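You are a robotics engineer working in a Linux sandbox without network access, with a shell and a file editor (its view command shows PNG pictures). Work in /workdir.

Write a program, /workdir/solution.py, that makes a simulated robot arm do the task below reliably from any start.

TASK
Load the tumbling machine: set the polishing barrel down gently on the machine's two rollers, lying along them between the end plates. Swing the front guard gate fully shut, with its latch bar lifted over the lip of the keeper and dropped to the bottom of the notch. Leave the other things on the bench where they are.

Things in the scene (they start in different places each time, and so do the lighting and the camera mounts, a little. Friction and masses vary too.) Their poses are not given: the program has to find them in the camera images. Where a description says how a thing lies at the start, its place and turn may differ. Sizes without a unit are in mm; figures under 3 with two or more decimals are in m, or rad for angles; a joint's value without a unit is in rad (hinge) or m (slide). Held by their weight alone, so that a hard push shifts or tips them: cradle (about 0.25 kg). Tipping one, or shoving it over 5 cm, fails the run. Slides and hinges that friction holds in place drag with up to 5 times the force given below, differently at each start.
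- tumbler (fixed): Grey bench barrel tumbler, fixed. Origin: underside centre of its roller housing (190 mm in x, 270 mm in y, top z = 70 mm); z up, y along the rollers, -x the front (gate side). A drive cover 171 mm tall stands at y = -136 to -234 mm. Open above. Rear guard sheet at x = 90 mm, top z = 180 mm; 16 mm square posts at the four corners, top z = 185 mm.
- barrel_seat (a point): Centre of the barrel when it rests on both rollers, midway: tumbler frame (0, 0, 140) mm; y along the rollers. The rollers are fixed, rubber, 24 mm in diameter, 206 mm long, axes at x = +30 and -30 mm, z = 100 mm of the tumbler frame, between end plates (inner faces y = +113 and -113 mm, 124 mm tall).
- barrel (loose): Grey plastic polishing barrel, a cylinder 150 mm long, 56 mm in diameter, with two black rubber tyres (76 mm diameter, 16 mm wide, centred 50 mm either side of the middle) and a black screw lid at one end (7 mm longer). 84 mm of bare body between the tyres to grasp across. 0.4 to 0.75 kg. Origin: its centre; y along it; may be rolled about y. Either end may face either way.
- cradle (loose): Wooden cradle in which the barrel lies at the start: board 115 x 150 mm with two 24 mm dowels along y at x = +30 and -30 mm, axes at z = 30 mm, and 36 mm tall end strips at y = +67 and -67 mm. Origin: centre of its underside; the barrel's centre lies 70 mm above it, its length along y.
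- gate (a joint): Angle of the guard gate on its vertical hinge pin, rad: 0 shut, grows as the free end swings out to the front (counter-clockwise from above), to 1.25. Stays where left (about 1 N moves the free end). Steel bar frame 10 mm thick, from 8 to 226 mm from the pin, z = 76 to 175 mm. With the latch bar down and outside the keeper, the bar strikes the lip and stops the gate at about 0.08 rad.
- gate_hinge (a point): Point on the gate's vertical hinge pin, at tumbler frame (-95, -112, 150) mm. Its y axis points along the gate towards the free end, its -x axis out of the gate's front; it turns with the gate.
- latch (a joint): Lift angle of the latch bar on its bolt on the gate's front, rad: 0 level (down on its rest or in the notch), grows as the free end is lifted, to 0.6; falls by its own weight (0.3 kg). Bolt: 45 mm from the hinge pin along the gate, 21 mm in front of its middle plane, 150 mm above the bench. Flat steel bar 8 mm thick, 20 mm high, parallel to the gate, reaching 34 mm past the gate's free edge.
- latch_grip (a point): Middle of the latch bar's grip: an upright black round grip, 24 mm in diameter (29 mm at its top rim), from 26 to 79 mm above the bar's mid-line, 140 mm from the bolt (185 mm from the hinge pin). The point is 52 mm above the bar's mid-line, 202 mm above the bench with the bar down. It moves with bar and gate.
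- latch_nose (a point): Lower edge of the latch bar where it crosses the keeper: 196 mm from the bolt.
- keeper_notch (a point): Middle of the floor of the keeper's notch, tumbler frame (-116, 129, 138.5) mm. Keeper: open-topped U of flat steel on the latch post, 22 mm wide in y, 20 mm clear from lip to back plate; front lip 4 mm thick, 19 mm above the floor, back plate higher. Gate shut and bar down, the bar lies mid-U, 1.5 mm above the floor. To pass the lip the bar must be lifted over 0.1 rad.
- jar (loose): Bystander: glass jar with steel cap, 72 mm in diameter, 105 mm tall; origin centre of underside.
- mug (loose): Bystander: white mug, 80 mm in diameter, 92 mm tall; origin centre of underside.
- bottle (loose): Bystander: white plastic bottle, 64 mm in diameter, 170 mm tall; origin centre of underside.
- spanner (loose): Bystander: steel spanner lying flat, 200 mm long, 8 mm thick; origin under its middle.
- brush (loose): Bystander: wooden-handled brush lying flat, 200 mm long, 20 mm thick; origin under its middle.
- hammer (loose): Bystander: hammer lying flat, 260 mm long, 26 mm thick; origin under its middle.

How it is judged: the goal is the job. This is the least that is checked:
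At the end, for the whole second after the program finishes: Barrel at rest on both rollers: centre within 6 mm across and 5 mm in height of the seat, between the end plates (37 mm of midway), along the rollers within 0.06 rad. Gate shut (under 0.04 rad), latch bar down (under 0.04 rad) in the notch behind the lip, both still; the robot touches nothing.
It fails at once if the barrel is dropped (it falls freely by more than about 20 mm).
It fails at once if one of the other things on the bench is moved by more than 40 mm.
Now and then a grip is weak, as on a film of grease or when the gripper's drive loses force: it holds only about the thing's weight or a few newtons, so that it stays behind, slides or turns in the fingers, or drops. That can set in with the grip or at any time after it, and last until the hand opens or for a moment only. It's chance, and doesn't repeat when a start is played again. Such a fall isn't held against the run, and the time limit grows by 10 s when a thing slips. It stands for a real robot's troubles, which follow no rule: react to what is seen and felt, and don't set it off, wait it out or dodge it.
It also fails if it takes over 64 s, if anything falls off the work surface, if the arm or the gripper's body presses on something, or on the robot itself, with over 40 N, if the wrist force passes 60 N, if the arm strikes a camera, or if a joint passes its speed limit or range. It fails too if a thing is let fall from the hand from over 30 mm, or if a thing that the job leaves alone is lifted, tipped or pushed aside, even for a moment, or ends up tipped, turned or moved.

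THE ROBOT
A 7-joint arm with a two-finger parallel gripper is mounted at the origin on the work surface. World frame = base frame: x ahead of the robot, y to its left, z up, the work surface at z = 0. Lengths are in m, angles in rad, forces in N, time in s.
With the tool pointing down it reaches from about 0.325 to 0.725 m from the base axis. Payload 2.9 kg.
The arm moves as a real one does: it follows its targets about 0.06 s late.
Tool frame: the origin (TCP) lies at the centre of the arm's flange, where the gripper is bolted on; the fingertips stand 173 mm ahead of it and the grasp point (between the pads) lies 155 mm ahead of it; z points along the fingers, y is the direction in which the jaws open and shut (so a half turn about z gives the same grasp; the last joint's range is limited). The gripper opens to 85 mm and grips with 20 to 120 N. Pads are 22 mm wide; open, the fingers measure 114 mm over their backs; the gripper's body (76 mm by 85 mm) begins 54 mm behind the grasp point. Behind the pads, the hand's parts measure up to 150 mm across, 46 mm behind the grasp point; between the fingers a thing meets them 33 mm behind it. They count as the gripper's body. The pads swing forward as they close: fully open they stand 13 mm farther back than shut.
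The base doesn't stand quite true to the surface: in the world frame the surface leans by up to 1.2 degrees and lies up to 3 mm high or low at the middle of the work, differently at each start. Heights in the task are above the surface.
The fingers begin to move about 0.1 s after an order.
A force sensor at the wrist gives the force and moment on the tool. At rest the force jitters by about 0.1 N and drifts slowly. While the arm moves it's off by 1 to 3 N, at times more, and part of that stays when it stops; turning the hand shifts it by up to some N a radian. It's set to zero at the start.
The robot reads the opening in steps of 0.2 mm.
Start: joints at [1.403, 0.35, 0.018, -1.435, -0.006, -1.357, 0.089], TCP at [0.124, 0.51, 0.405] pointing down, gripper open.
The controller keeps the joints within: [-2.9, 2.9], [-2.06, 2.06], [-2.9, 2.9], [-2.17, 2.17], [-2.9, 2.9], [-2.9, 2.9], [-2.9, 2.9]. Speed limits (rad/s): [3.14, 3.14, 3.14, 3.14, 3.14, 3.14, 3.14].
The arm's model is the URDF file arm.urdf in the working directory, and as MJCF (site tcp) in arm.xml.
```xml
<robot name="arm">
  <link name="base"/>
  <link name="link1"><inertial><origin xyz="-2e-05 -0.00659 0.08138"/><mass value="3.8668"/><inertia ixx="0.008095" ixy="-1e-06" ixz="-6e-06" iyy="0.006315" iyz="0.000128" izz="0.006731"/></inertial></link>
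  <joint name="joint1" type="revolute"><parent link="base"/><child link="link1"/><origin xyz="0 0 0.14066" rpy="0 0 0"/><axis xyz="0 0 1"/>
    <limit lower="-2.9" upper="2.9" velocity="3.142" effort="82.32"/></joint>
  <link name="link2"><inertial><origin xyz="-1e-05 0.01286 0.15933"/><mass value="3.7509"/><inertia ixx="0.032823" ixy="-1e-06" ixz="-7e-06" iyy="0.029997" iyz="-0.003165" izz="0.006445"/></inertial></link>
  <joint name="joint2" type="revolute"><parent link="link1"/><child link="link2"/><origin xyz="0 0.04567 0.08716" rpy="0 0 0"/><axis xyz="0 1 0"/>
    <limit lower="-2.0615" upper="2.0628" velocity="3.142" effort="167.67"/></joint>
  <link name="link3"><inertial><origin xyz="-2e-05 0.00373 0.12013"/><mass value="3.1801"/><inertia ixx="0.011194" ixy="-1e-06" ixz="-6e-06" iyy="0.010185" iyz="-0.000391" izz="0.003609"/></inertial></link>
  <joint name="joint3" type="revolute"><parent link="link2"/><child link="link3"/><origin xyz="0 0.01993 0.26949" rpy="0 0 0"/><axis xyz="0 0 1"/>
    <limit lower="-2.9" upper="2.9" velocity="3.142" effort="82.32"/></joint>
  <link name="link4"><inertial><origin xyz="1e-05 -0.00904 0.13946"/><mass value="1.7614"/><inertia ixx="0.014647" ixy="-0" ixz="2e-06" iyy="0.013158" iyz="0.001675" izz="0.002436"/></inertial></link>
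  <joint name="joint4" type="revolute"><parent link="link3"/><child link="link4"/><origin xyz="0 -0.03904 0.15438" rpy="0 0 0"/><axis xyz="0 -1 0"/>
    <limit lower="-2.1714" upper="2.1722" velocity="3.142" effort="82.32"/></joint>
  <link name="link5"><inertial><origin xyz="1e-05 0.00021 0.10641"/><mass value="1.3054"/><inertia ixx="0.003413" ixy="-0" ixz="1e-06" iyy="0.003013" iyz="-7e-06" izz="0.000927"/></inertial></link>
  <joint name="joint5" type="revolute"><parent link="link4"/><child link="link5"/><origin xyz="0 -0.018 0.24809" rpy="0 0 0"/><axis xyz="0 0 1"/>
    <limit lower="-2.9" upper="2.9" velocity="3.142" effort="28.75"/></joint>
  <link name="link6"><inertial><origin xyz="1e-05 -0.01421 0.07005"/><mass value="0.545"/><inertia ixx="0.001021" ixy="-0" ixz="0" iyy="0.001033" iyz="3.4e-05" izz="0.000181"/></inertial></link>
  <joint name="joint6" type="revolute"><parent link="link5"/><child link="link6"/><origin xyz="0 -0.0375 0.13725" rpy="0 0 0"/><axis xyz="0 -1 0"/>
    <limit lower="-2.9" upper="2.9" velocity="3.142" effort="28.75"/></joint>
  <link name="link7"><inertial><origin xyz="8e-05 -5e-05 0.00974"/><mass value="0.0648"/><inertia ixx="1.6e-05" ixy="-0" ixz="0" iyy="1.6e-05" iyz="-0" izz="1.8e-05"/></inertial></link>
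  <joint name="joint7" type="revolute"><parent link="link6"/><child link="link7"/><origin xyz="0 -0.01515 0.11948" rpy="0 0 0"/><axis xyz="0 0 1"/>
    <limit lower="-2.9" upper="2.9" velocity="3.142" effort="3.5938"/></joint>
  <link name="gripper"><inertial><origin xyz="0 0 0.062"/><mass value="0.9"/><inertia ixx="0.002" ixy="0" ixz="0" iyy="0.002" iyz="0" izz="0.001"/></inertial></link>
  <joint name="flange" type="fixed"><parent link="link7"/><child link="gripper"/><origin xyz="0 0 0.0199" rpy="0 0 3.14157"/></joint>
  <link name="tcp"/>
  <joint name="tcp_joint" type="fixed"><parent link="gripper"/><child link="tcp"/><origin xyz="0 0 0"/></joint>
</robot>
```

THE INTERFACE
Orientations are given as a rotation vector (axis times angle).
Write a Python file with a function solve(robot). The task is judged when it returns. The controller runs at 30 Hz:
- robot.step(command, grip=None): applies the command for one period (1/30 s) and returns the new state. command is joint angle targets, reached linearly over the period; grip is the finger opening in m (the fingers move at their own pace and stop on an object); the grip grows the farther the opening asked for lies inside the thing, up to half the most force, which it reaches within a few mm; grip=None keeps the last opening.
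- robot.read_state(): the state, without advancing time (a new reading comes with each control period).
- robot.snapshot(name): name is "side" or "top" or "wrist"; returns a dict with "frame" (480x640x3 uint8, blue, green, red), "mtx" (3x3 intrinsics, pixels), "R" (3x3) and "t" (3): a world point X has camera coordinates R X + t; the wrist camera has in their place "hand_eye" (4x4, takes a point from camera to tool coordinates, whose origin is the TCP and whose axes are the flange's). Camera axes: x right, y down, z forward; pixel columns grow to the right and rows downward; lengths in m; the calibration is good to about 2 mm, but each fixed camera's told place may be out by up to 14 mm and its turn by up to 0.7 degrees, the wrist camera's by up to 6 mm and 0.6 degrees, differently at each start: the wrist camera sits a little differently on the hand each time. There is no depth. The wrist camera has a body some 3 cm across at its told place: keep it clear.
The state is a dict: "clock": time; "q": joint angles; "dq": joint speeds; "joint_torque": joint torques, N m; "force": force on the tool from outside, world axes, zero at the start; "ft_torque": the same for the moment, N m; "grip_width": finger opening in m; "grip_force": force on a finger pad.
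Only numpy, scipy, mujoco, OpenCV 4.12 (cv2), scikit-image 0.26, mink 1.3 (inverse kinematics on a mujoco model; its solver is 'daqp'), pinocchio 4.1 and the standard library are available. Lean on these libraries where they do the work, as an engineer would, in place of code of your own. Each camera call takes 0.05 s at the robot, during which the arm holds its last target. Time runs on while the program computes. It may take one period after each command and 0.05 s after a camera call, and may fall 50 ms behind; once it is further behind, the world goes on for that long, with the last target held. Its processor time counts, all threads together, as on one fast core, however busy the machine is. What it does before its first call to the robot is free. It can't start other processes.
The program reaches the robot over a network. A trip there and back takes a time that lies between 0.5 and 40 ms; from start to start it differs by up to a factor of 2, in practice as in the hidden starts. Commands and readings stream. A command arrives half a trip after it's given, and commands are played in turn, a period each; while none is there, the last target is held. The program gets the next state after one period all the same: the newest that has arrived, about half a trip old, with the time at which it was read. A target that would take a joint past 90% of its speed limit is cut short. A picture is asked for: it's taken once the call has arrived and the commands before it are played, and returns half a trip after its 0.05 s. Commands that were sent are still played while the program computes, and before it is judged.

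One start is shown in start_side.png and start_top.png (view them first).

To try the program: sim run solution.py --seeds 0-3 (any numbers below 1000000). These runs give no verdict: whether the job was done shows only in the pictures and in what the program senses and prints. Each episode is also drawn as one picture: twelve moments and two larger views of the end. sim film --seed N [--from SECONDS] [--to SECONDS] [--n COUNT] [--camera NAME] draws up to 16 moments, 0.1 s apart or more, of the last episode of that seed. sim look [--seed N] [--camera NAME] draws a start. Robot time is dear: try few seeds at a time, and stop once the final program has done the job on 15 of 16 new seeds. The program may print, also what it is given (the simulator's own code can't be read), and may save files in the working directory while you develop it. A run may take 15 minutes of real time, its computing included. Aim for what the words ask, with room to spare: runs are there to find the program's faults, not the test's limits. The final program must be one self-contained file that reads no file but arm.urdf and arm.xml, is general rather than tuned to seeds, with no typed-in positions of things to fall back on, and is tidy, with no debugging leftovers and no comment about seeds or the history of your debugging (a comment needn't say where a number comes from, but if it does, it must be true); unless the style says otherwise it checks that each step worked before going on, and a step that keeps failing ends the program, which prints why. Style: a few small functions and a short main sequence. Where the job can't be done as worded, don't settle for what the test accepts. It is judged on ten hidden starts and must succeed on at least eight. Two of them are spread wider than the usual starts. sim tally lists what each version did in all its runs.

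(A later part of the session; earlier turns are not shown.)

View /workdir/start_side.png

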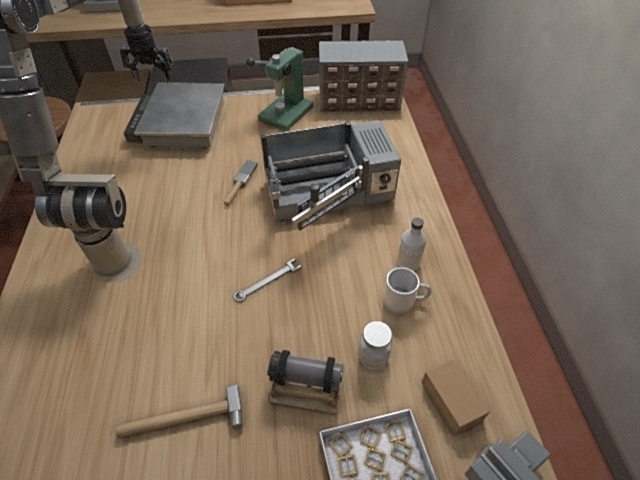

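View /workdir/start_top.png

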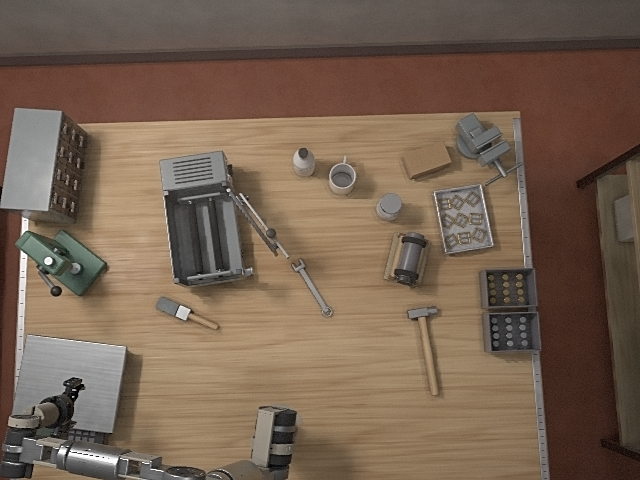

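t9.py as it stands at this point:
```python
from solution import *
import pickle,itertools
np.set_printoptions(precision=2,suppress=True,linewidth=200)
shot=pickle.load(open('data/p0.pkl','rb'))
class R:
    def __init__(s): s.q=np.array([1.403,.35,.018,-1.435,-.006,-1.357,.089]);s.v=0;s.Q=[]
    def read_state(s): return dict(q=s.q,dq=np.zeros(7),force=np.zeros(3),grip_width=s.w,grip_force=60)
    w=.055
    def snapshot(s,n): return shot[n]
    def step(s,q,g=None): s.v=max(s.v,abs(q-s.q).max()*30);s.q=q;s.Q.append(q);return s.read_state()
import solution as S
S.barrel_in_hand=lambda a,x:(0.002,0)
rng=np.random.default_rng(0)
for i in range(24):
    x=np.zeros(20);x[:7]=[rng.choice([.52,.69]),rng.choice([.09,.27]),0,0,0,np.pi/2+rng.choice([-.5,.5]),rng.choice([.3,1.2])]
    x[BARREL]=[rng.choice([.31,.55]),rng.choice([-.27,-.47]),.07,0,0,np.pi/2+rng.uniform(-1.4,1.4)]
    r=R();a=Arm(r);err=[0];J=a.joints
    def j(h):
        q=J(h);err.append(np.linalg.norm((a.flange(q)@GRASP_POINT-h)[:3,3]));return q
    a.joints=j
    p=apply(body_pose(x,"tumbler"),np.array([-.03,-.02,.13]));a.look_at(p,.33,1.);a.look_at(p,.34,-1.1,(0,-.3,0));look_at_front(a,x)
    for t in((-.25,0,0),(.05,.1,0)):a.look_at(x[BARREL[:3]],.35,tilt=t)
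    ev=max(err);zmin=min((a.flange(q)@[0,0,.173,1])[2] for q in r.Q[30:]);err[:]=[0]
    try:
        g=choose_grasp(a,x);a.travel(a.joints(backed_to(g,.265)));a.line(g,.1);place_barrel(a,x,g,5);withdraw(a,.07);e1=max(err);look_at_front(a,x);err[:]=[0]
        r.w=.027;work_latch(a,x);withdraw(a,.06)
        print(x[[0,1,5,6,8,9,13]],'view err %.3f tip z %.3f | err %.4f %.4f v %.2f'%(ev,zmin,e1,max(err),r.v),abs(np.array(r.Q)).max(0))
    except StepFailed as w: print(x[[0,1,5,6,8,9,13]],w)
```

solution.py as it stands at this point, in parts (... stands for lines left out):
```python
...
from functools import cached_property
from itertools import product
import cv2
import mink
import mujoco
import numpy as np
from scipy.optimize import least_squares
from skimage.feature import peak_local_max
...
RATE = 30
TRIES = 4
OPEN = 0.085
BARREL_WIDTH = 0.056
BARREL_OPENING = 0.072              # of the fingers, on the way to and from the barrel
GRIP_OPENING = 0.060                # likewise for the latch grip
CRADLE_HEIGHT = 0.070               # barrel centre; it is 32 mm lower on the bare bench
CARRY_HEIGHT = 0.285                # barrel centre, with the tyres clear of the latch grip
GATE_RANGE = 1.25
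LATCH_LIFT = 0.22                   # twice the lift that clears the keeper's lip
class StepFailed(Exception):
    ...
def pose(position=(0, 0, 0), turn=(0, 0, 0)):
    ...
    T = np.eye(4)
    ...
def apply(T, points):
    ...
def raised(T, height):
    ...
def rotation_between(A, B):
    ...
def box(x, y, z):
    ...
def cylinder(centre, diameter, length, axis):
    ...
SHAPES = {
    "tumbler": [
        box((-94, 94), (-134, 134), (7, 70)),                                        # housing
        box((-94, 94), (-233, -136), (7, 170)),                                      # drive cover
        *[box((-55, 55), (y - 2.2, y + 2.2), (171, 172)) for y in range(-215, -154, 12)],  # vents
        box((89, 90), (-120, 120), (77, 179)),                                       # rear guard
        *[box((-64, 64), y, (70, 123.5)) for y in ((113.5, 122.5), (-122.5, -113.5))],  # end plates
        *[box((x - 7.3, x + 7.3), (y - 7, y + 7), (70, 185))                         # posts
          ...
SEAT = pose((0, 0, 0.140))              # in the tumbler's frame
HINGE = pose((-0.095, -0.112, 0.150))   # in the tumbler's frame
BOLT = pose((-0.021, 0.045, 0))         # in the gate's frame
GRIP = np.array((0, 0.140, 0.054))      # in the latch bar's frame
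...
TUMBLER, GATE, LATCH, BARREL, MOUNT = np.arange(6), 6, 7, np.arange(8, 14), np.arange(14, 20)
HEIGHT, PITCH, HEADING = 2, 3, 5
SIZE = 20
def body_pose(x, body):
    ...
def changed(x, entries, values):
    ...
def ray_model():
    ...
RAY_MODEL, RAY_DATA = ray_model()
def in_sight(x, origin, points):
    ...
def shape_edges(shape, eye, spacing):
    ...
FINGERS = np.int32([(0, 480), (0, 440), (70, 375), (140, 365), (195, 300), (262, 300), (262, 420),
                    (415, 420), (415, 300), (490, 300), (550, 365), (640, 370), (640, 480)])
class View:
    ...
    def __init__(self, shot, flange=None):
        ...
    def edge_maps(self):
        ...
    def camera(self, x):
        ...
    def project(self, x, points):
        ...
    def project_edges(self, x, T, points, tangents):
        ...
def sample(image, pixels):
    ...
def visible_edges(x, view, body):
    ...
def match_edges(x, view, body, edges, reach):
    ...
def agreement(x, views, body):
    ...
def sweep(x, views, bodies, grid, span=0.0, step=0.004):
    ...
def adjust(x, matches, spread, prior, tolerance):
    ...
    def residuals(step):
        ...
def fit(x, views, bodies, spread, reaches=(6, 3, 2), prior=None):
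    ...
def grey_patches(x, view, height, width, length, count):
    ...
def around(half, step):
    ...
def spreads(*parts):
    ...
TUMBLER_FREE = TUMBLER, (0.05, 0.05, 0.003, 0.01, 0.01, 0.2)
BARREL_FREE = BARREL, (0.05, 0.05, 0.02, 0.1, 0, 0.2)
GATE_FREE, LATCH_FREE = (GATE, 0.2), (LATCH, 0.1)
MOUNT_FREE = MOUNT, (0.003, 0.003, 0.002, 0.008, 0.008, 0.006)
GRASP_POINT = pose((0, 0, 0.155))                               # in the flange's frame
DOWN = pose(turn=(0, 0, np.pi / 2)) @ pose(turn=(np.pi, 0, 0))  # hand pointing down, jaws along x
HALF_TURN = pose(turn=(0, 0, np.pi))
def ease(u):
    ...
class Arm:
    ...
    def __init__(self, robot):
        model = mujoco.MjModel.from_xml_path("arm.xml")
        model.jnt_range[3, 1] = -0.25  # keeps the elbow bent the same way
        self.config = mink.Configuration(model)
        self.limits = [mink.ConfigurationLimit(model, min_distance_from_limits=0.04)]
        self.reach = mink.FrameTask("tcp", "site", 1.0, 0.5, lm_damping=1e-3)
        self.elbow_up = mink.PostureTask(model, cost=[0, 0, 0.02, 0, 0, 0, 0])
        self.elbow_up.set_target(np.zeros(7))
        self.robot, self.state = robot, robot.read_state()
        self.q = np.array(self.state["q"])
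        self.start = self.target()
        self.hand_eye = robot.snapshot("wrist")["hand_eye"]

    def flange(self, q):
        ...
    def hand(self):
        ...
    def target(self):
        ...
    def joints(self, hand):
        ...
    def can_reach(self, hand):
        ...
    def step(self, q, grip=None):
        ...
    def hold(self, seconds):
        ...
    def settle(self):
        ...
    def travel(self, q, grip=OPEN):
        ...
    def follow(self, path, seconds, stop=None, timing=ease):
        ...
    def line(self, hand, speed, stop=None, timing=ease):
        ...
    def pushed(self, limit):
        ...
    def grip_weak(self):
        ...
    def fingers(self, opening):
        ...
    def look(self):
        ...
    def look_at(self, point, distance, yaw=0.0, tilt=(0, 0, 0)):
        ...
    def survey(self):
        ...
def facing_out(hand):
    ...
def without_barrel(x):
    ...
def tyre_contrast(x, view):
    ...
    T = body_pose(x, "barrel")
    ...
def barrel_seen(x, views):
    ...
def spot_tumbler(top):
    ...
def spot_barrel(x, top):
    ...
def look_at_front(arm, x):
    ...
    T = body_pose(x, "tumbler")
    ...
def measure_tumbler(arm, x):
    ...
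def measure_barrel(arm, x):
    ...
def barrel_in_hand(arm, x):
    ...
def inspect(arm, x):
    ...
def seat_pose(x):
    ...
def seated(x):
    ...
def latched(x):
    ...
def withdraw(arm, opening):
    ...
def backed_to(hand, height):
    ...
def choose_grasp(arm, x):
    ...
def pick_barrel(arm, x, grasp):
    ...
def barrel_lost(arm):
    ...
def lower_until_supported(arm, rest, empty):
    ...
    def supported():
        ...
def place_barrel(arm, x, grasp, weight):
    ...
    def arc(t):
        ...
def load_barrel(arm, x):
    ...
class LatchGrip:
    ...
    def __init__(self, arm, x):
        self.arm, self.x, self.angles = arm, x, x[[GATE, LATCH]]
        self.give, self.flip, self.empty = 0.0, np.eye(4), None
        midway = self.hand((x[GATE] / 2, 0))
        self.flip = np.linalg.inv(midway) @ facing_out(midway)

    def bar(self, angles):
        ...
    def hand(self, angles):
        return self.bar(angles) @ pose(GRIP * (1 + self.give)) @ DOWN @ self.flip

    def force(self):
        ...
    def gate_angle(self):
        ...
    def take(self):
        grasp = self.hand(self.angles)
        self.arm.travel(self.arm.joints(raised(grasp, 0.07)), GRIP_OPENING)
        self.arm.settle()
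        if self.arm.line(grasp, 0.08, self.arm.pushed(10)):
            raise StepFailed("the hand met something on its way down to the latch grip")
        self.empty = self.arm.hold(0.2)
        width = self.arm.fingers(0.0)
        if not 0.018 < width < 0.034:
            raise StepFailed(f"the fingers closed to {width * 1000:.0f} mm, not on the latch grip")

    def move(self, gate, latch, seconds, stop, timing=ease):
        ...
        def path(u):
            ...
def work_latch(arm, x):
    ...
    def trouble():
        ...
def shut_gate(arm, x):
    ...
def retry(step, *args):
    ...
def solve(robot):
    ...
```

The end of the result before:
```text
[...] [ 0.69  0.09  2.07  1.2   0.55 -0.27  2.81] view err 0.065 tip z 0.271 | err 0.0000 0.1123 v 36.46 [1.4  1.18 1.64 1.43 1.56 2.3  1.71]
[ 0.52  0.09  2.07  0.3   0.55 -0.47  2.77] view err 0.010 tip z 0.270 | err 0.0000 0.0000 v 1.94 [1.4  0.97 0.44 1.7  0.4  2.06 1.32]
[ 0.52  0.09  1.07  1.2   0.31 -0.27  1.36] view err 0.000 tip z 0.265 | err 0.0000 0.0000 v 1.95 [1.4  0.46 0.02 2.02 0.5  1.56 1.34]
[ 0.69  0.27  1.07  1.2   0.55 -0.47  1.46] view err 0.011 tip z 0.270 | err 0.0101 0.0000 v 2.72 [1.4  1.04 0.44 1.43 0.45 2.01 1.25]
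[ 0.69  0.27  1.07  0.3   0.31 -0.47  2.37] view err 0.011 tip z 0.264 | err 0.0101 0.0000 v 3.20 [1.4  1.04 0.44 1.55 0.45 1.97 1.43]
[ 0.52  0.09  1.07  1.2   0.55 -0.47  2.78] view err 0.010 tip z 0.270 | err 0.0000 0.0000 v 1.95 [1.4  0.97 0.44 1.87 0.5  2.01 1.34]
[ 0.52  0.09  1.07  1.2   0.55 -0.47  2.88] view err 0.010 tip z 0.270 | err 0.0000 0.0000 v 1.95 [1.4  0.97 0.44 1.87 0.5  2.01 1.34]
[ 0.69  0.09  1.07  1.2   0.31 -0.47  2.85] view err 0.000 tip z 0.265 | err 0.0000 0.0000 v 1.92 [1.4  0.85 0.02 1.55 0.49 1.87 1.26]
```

```bash
cd /workdir; python - <<'E'
s=open('solution.py').read()
def rep(a,b):
    global s
    assert s.count(a)==1,a
    s=s.replace(a,b)
rep("cost=[0, 0, 0.02, 0","cost=[0, 0, 0.1, 0")
rep('''        self.give, self.flip, self.empty = 0.0, np.eye(4), None
        midway = self.hand((x[GATE] / 2, 0))
        self.flip = np.linalg.inv(midway) @ facing_out(midway)
''','''        self.give, self.empty = 0.0, None
        self.attitude = self.choose_attitude()

    def choose_attitude(self):
        """The hand's turn in the bar's frame: upright, or leaning back if its reach needs that."""
        midway = self.bar((self.x[GATE] / 2, 0)) @ pose(GRIP)
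        upright = np.linalg.inv(midway) @ facing_out(midway @ DOWN)
        extremes = [self.bar((gate, LATCH_LIFT)) @ pose(GRIP) for gate in np.linspace(0, self.x[GATE], 4)]
        for lean in (0, 0.12, 0.24):
            attitude = pose(turn=(-lean, 0, 0)) @ upright
            if all(self.arm.can_reach(raised(T @ attitude, 0.03)) for T in extremes):
                return attitude
        raise StepFailed("the latch grip is out of reach")
''')
rep("@ DOWN @ self.flip","@ self.attitude")
rep('''        grasp = self.hand(self.angles)
        self.arm.travel(self.arm.joints(raised(grasp, 0.07)), GRIP_OPENING)''','''        grasp = self.hand(self.angles)
        self.arm.travel(self.arm.joints(grasp @ pose((0, 0, -0.07))), GRIP_OPENING)''')
open('solution.py','w').write(s)
s=open('t9.py').read()
s=s.replace("rng.choice([.52,.69]),rng.choice([.09,.27])","rng.choice([.62,.66]),rng.choice([.13,.23])").replace("[-.5,.5]","[.2,.35]").replace("[.3,1.2]","[.6,.8,1.]").replace("e1,max(err),r.v)","e1,max(err[-150:]),r.v),np.hypot(*(body_pose(x,'latch')@np.r_[GRIP,1])[:2]).round(3),round(np.arccos(-LatchGrip(a,x).attitude[2,2].clip(-1,1)),2)").replace("print(x[[0,1,5,6,8,9,13]],w)","print(x[[0,1,5,6]],w,np.hypot(*(body_pose(x,'latch')@np.r_[GRIP,1])[:2]).round(3))")
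open('t9.py','w').write(s)
E
OMP_NUM_THREADS=1 python t9.py
```

```text
[ 0.66  0.23  1.92  0.6   0.31 -0.27  0.22] view err 0.008 tip z 0.272 | err 0.0000 0.0000 v 1.94 0.707 0.12 [1.4  0.99 0.02 2.02 0.51 2.08 1.25]
[0.62 0.23 1.92 1.  ] the latch grip is out of reach 0.738
[0.66 0.23 1.92 1.  ] the latch grip is out of reach 0.778
[ 0.62  0.23  1.92  0.6   0.55 -0.47  0.66] view err 0.016 tip z 0.268 | err 0.0000 0.0000 v 1.92 0.667 0.0 [1.4  0.97 0.03 1.43 0.49 1.98 1.26]
[ 0.62  0.23  1.77  0.8   0.31 -0.27  1.35] view err 0.000 tip z 0.272 | err 0.0000 0.0000 v 1.92 0.666 0.0 [1.4  0.88 0.02 2.02 0.49 1.82 1.26]
[ 0.62  0.13  1.77  0.6   0.31 -0.47  1.98] view err 0.000 tip z 0.271 | err 0.0000 0.0000 v 1.93 0.641 0.0 [1.4  0.8  0.02 1.55 0.48 1.93 1.32]
[ 0.62  0.23  1.92  0.8   0.31 -0.47  2.92] view err 0.000 tip z 0.272 | err 0.0000 0.0000 v 1.92 0.701 0.0 [1.4  1.   0.02 1.55 0.49 1.98 1.26]
[ 0.62  0.23  1.92  0.8   0.55 -0.47  1.26] view err 0.016 tip z 0.268 | err 0.0000 0.0000 v 1.92 0.701 0.0 [1.4  1.   0.03 1.43 0.49 1.98 1.26]
[0.66 0.13 1.92 1.  ] the latch grip is out of reach 0.785
[0.62 0.13 1.92 1.  ] the latch grip is out of reach 0.745
[ 0.66  0.23  1.77  0.6   0.55 -0.47  1.12] view err 0.016 tip z 0.268 | err 0.0000 0.0000 v 1.94 0.675 0.0 [1.4  0.97 0.03 1.43 0.51 1.97 1.25]
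[0.66 0.13 1.77 1.  ] the latch grip is out of reach 0.751
[ 0.62  0.13  1.77  1.    0.31 -0.47  0.84] view err 0.000 tip z 0.271 | err 0.0000 0.0000 v 1.93 0.712 0.0 [1.4  0.96 0.02 1.55 0.48 1.93 1.31]
[ 0.66  0.23  1.77  0.6   0.55 -0.27  0.59] view err 0.004 tip z 0.270 | err 0.0000 0.0000 v 1.94 0.675 0.0 [1.4  0.97 0.02 1.43 0.51 1.94 1.25]
[0.66 0.13 1.92 1.  ] the latch grip is out of reach 0.785
[ 0.66  0.13  1.92  0.6   0.55 -0.27  1.8 ] view err 0.022 tip z 0.272 | err 0.0000 0.0000 v 1.92 0.712 0.12 [1.4  0.99 0.04 1.43 0.47 2.13 1.26]
[0.66 0.13 1.92 1.  ] the latch grip is out of reach 0.785
[ 0.62  0.13  1.92  0.6   0.55 -0.47  2.77] view err 0.016 tip z 0.269 | err 0.0000 0.0000 v 1.93 0.672 0.0 [1.4  0.97 0.03 1.43 0.49 2.11 1.3 ]
[ 0.62  0.13  1.77  1.    0.31 -0.27  1.36] view err 0.000 tip z 0.272 | err 0.0000 0.0000 v 1.93 0.712 0.0 [1.4  0.96 0.02 2.02 0.48 1.93 1.31]
[0.66 0.23 1.77 1.  ] the latch grip is out of reach 0.741
[ 0.66  0.23  1.77  0.8   0.31 -0.47  2.37] view err 0.004 tip z 0.272 | err 0.0000 0.0000 v 1.94 0.706 0.12 [1.4  0.97 0.02 1.55 0.51 1.94 1.43]
[ 0.62  0.13  1.77  1.    0.55 -0.47  2.78] view err 0.016 tip z 0.269 | err 0.0000 0.0000 v 1.93 0.712 0.0 [1.4  0.97 0.03 1.44 0.48 1.97 1.31]
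[ 0.62  0.13  1.77  1.    0.55 -0.47  2.88] view err 0.016 tip z 0.269 | err 0.0000 0.0000 v 1.93 0.712 0.0 [1.4  0.97 0.03 1.44 0.48 1.97 1.31]
[0.66 0.13 1.77 1.  ] the latch grip is out of reach 0.751
```

```bash
cd /workdir; sim run solution.py --seeds 100-107
```

```text
seed 100: ran (39.56 s, 4.75 s of it while the program computed)
  peaks (forces smoothed over 0.04 s; joint_speed as a share of its limit): {'wrist_N': 11.6, 'joint_speed': 0.63}
  printed:
    Done: barrel [-1.1 -1.9  2.6] mm from its seat, gate -0.002 rad, latch bar -0.013 rad.
seed 101: ran (46.64 s, 3.8 s of it while the program computed)
  peaks (forces smoothed over 0.04 s; joint_speed as a share of its limit): {'wrist_N': 16.18, 'joint_speed': 0.62}
  printed:
    load_barrel: the barrel slipped in the fingers.
    Done: barrel [-1.9  0.   2.9] mm from its seat, gate 0.003 rad, latch bar -0.013 rad.
seed 102: ran (36.93 s, 1.97 s of it while the program computed)
  peaks (forces smoothed over 0.04 s; joint_speed as a share of its limit): {'wrist_N': 12.08, 'joint_speed': 0.63}
  printed:
    Done: barrel [-0.8 -2.8  1. ] mm from its seat, gate 0.005 rad, latch bar -0.017 rad.
seed 103: ran (36.38 s, 3.03 s of it while the program computed)
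  peaks (forces smoothed over 0.04 s; joint_speed as a share of its limit): {'wrist_N': 13.9, 'joint_speed': 0.63}
  printed:
    Done: barrel [ 0.2 -2.3  0.2] mm from its seat, gate -0.002 rad, latch bar -0.013 rad.
seed 104: ran (37.83 s, 2.95 s of it while the program computed)
  peaks (forces smoothed over 0.04 s; joint_speed as a share of its limit): {'wrist_N': 11.93, 'joint_speed': 0.63}
  printed:
    Done: barrel [-1.7 -1.4  2.6] mm from its seat, gate 0.002 rad, latch bar -0.014 rad.
seed 105: ran (37.89 s, 4.19 s of it while the program computed)
  peaks (forces smoothed over 0.04 s; joint_speed as a share of its limit): {'wrist_N': 14.59, 'joint_speed': 0.62}
  printed:
    Done: barrel [ 0.2 -1.   0.5] mm from its seat, gate 0.000 rad, latch bar -0.014 rad.
seed 106: ran (35.88 s, 1.68 s of it while the program computed)
  peaks (forces smoothed over 0.04 s; joint_speed as a share of its limit): {'wrist_N': 11.42, 'joint_speed': 0.63}
  printed:
    Done: barrel [-0.9 -0.2  1.4] mm from its seat, gate -0.004 rad, latch bar -0.012 rad.
seed 107: ran (37.08 s, 3.16 s of it while the program computed)
  peaks (forces smoothed over 0.04 s; joint_speed as a share of its limit): {'wrist_N': 17.71, 'joint_speed': 0.63}
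  printed:
    Done: barrel [-1.4 -1.4  1.9] mm from its seat, gate -0.000 rad, latch bar -0.019 rad.
seed 100 drawn, picture: /workdir/pics/film_33_100.png
seed 101 drawn, picture: /workdir/pics/film_33_101.png
seed 102 drawn, picture: /workdir/pics/film_33_102.png
seed 103 drawn, picture: /workdir/pics/film_33_103.png
seed 104 drawn, picture: /workdir/pics/film_33_104.png
seed 105 drawn, picture: /workdir/pics/film_33_105.png
seed 106 drawn, picture: /workdir/pics/film_33_106.png
seed 107 drawn, picture: /workdir/pics/film_33_107.png
8 run
```

```bash
cd /workdir; sim run solution.py --seeds 108-115
```

```text
seed 108: ran (38.26 s, 3.52 s of it while the program computed)
  peaks (forces smoothed over 0.04 s; joint_speed as a share of its limit): {'wrist_N': 14.5, 'joint_speed': 0.63}
  printed:
    Done: barrel [-1.2 -2.6  0.4] mm from its seat, gate 0.008 rad, latch bar 0.003 rad.
seed 109: ran (39.53 s, 3.21 s of it while the program computed)
  peaks (forces smoothed over 0.04 s; joint_speed as a share of its limit): {'wrist_N': 13.27, 'joint_speed': 0.63}
  printed:
    Done: barrel [-0.9 -2.7  2.1] mm from its seat, gate -0.002 rad, latch bar -0.019 rad.
seed 110: ran (38.5 s, 3.69 s of it while the program computed)
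  peaks (forces smoothed over 0.04 s; joint_speed as a share of its limit): {'wrist_N': 11.85, 'joint_speed': 0.63}
  printed:
    Done: barrel [-1.8 -0.7  2.7] mm from its seat, gate 0.002 rad, latch bar -0.005 rad.
seed 111: ran (36.83 s, 2.85 s of it while the program computed)
  peaks (forces smoothed over 0.04 s; joint_speed as a share of its limit): {'wrist_N': 19.45, 'joint_speed': 0.63}
  printed:
    Done: barrel [-1.3 -0.4  2.3] mm from its seat, gate 0.000 rad, latch bar -0.015 rad.
seed 112: ran (38.74 s, 2.98 s of it while the program computed)
  peaks (forces smoothed over 0.04 s; joint_speed as a share of its limit): {'wrist_N': 13.91, 'joint_speed': 0.63}
  printed:
    Done: barrel [-0.2 -1.5 -0. ] mm from its seat, gate 0.004 rad, latch bar -0.008 rad.
seed 113: ran (36.36 s, 2.96 s of it while the program computed)
  peaks (forces smoothed over 0.04 s; joint_speed as a share of its limit): {'wrist_N': 14.26, 'joint_speed': 0.63}
  printed:
    Done: barrel [ 1.1 -0.2 -1.2] mm from its seat, gate -0.003 rad, latch bar -0.019 rad.
seed 114: ran (37.4 s, 3.23 s of it while the program computed)
  peaks (forces smoothed over 0.04 s; joint_speed as a share of its limit): {'wrist_N': 17.08, 'joint_speed': 0.63}
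  printed:
    Done: barrel [-0.1 -1.2  0.9] mm from its seat, gate -0.000 rad, latch bar -0.015 rad.
seed 115: ran (37.56 s, 3.08 s of it while the program computed)
  peaks (forces smoothed over 0.04 s; joint_speed as a share of its limit): {'wrist_N': 12.33, 'joint_speed': 0.62}
  printed:
    Done: barrel [-1.1 -2.5  0.9] mm from its seat, gate 0.002 rad, latch bar -0.018 rad.
seed 108 drawn, picture: /workdir/pics/film_41_108.png
seed 109 drawn, picture: /workdir/pics/film_41_109.png
seed 110 drawn, picture: /workdir/pics/film_41_110.png
seed 111 drawn, picture: /workdir/pics/film_41_111.png
seed 112 drawn, picture: /workdir/pics/film_41_112.png
seed 113 drawn, picture: /workdir/pics/film_41_113.png
seed 114 drawn, picture: /workdir/pics/film_41_114.png
seed 115 drawn, picture: /workdir/pics/film_41_115.png
8 run
```

```bash
cd /workdir; python - <<'E'
import cv2,glob,numpy as np
fs=sorted(glob.glob('pics/film_33_*')+glob.glob('pics/film_41_*'))
o=[]
for f in fs:
    im=cv2.imread(f);a=im[0:225,0:300];b=im[450:675,900:1200]
    d=np.clip(cv2.GaussianBlur(cv2.absdiff(a,b),(3,3),0).astype(int)*4,0,255).astype(np.uint8)[30:,40:260]
    w=cv2.resize(im[675:1025,150:400],(240,336));d=cv2.resize(d,(260,336))
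    cv2.putText(w,f[-7:-4],(4,20),0,.7,(0,0,255),2);o.append(np.hstack([w,d]))
cv2.imwrite('m.png',np.vstack([np.hstack(o[i:i+4]) for i in range(0,16,4)]))
E
sim tally; grep -n "seed\|open(" solution.py; python -m pyflakes solution.py 2>&1 | head
```

View /workdir/m.png

```text
version 1, probe0.py: 1 runs, on seeds 0; peak wrist force 0 N, highest fall 0 mm, largest shift of a thing to be left alone 0 mm
version 2, probe1.py: 4 runs, on seeds 0-3; peak wrist force 5 N, highest fall 0 mm, largest shift of a thing to be left alone 0 mm
version 3, devrun.py: 2 runs, on seeds 0-1; peak wrist force 12 N, highest fall 0 mm, largest shift of a thing to be left alone 1 mm
version 4, devrun.py: 8 runs, on seeds 2-9; peak wrist force 37 N, highest fall 0 mm, largest shift of a thing to be left alone 5 mm
version 5, devrun.py: 8 runs, on seeds 10-17; peak wrist force 18 N, highest fall 0 mm, largest shift of a thing to be left alone 4 mm
version 6, fa.py: 1 runs, on seeds 7; peak wrist force 19 N, highest fall 51 mm, largest shift of a thing to be left alone 46 mm
version 7, fb.py: 1 runs, on seeds 0; peak wrist force 13 N, highest fall 73 mm, largest shift of a thing to be left alone 4 mm
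version 8, solution.py as it stands: 16 runs, on seeds 100-115; peak wrist force 19 N, highest fall 0 mm, largest shift of a thing to be left alone 2 mm
```

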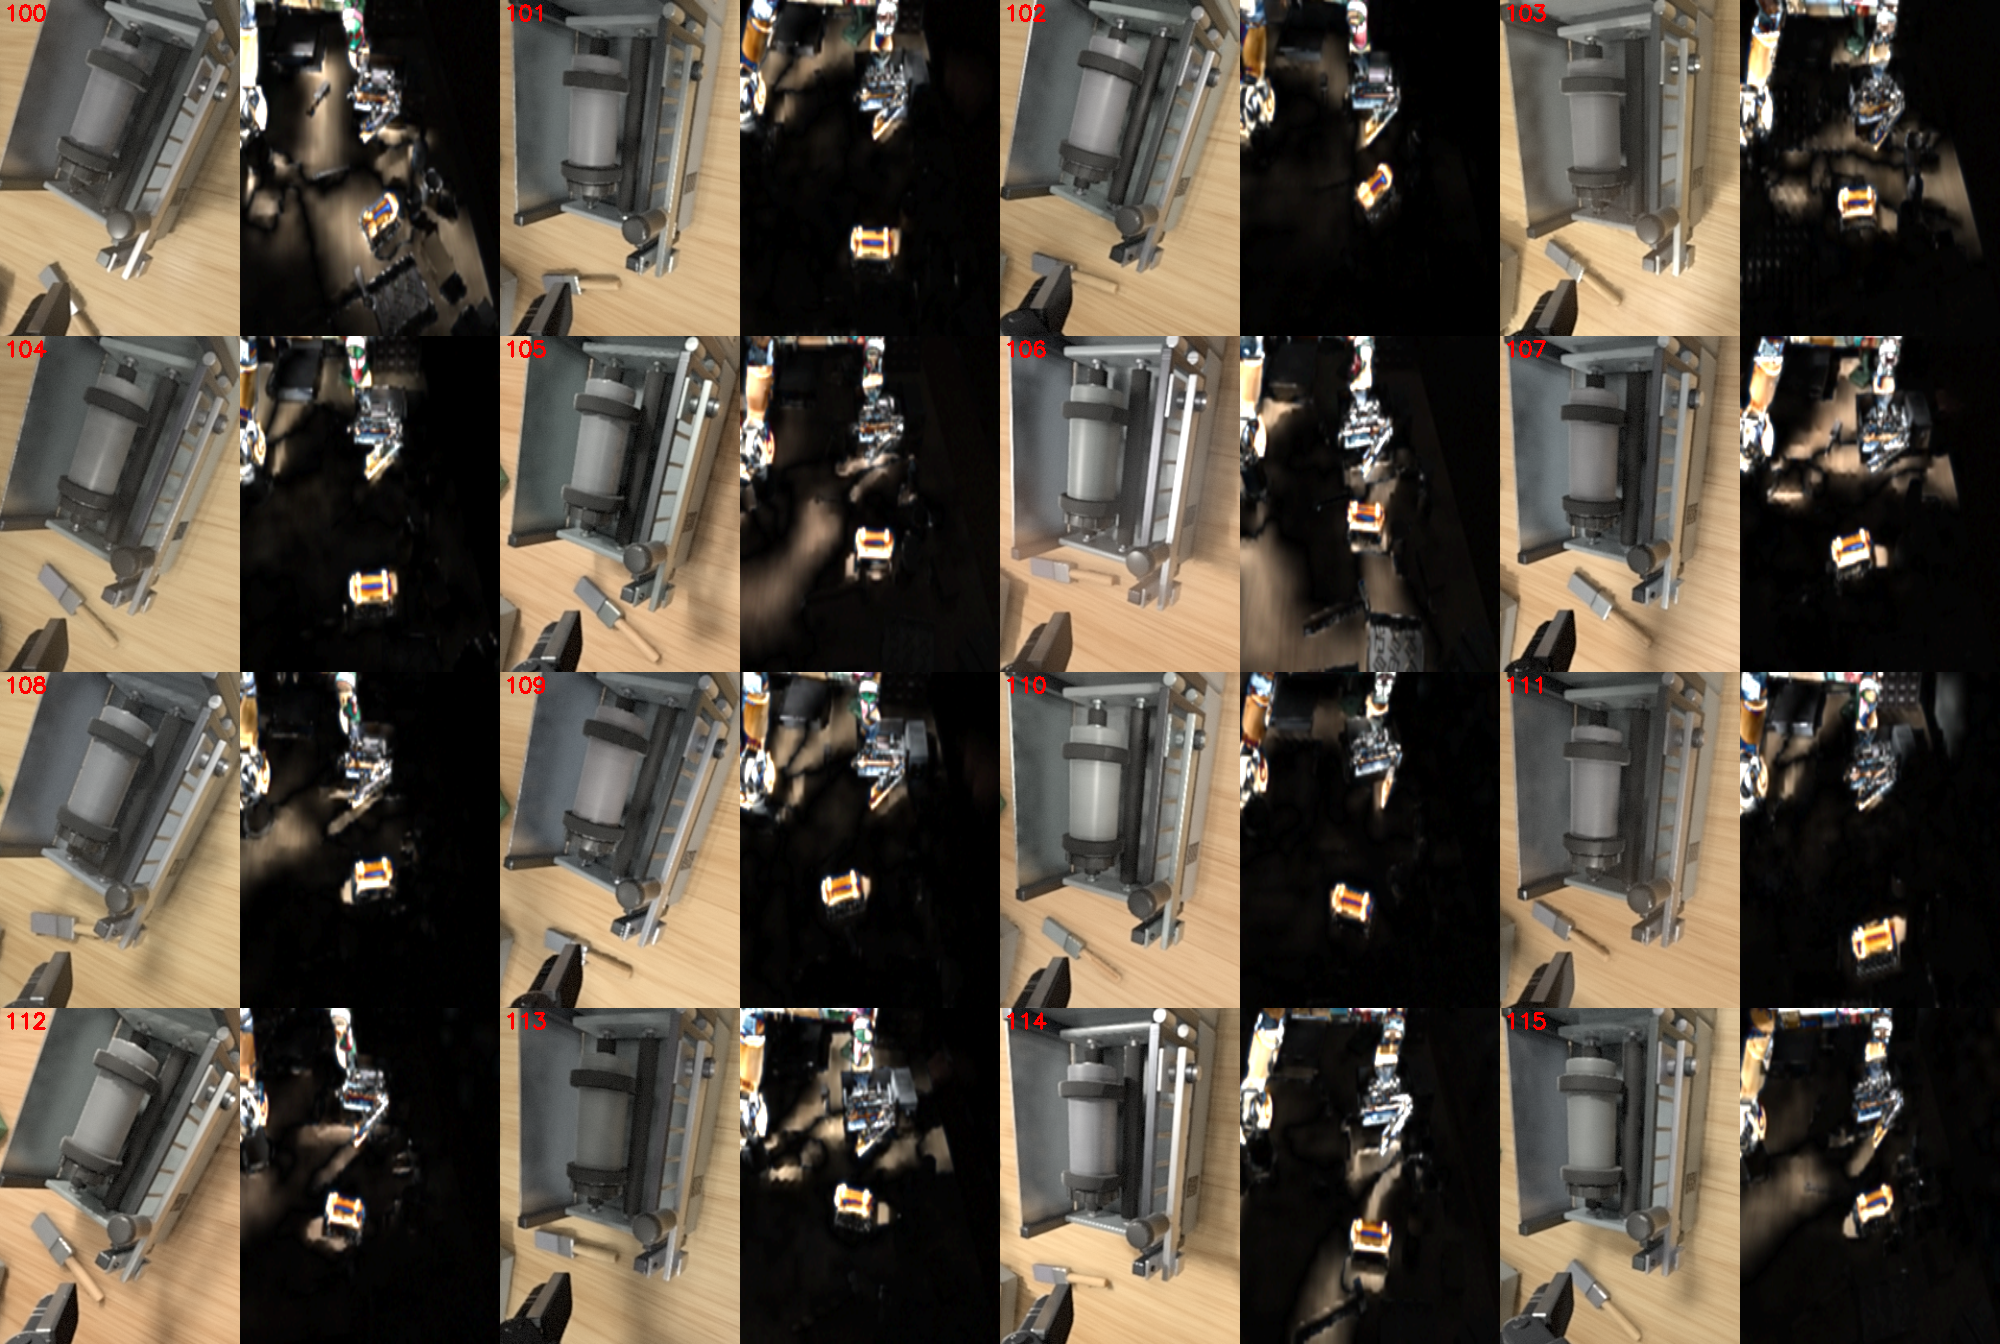

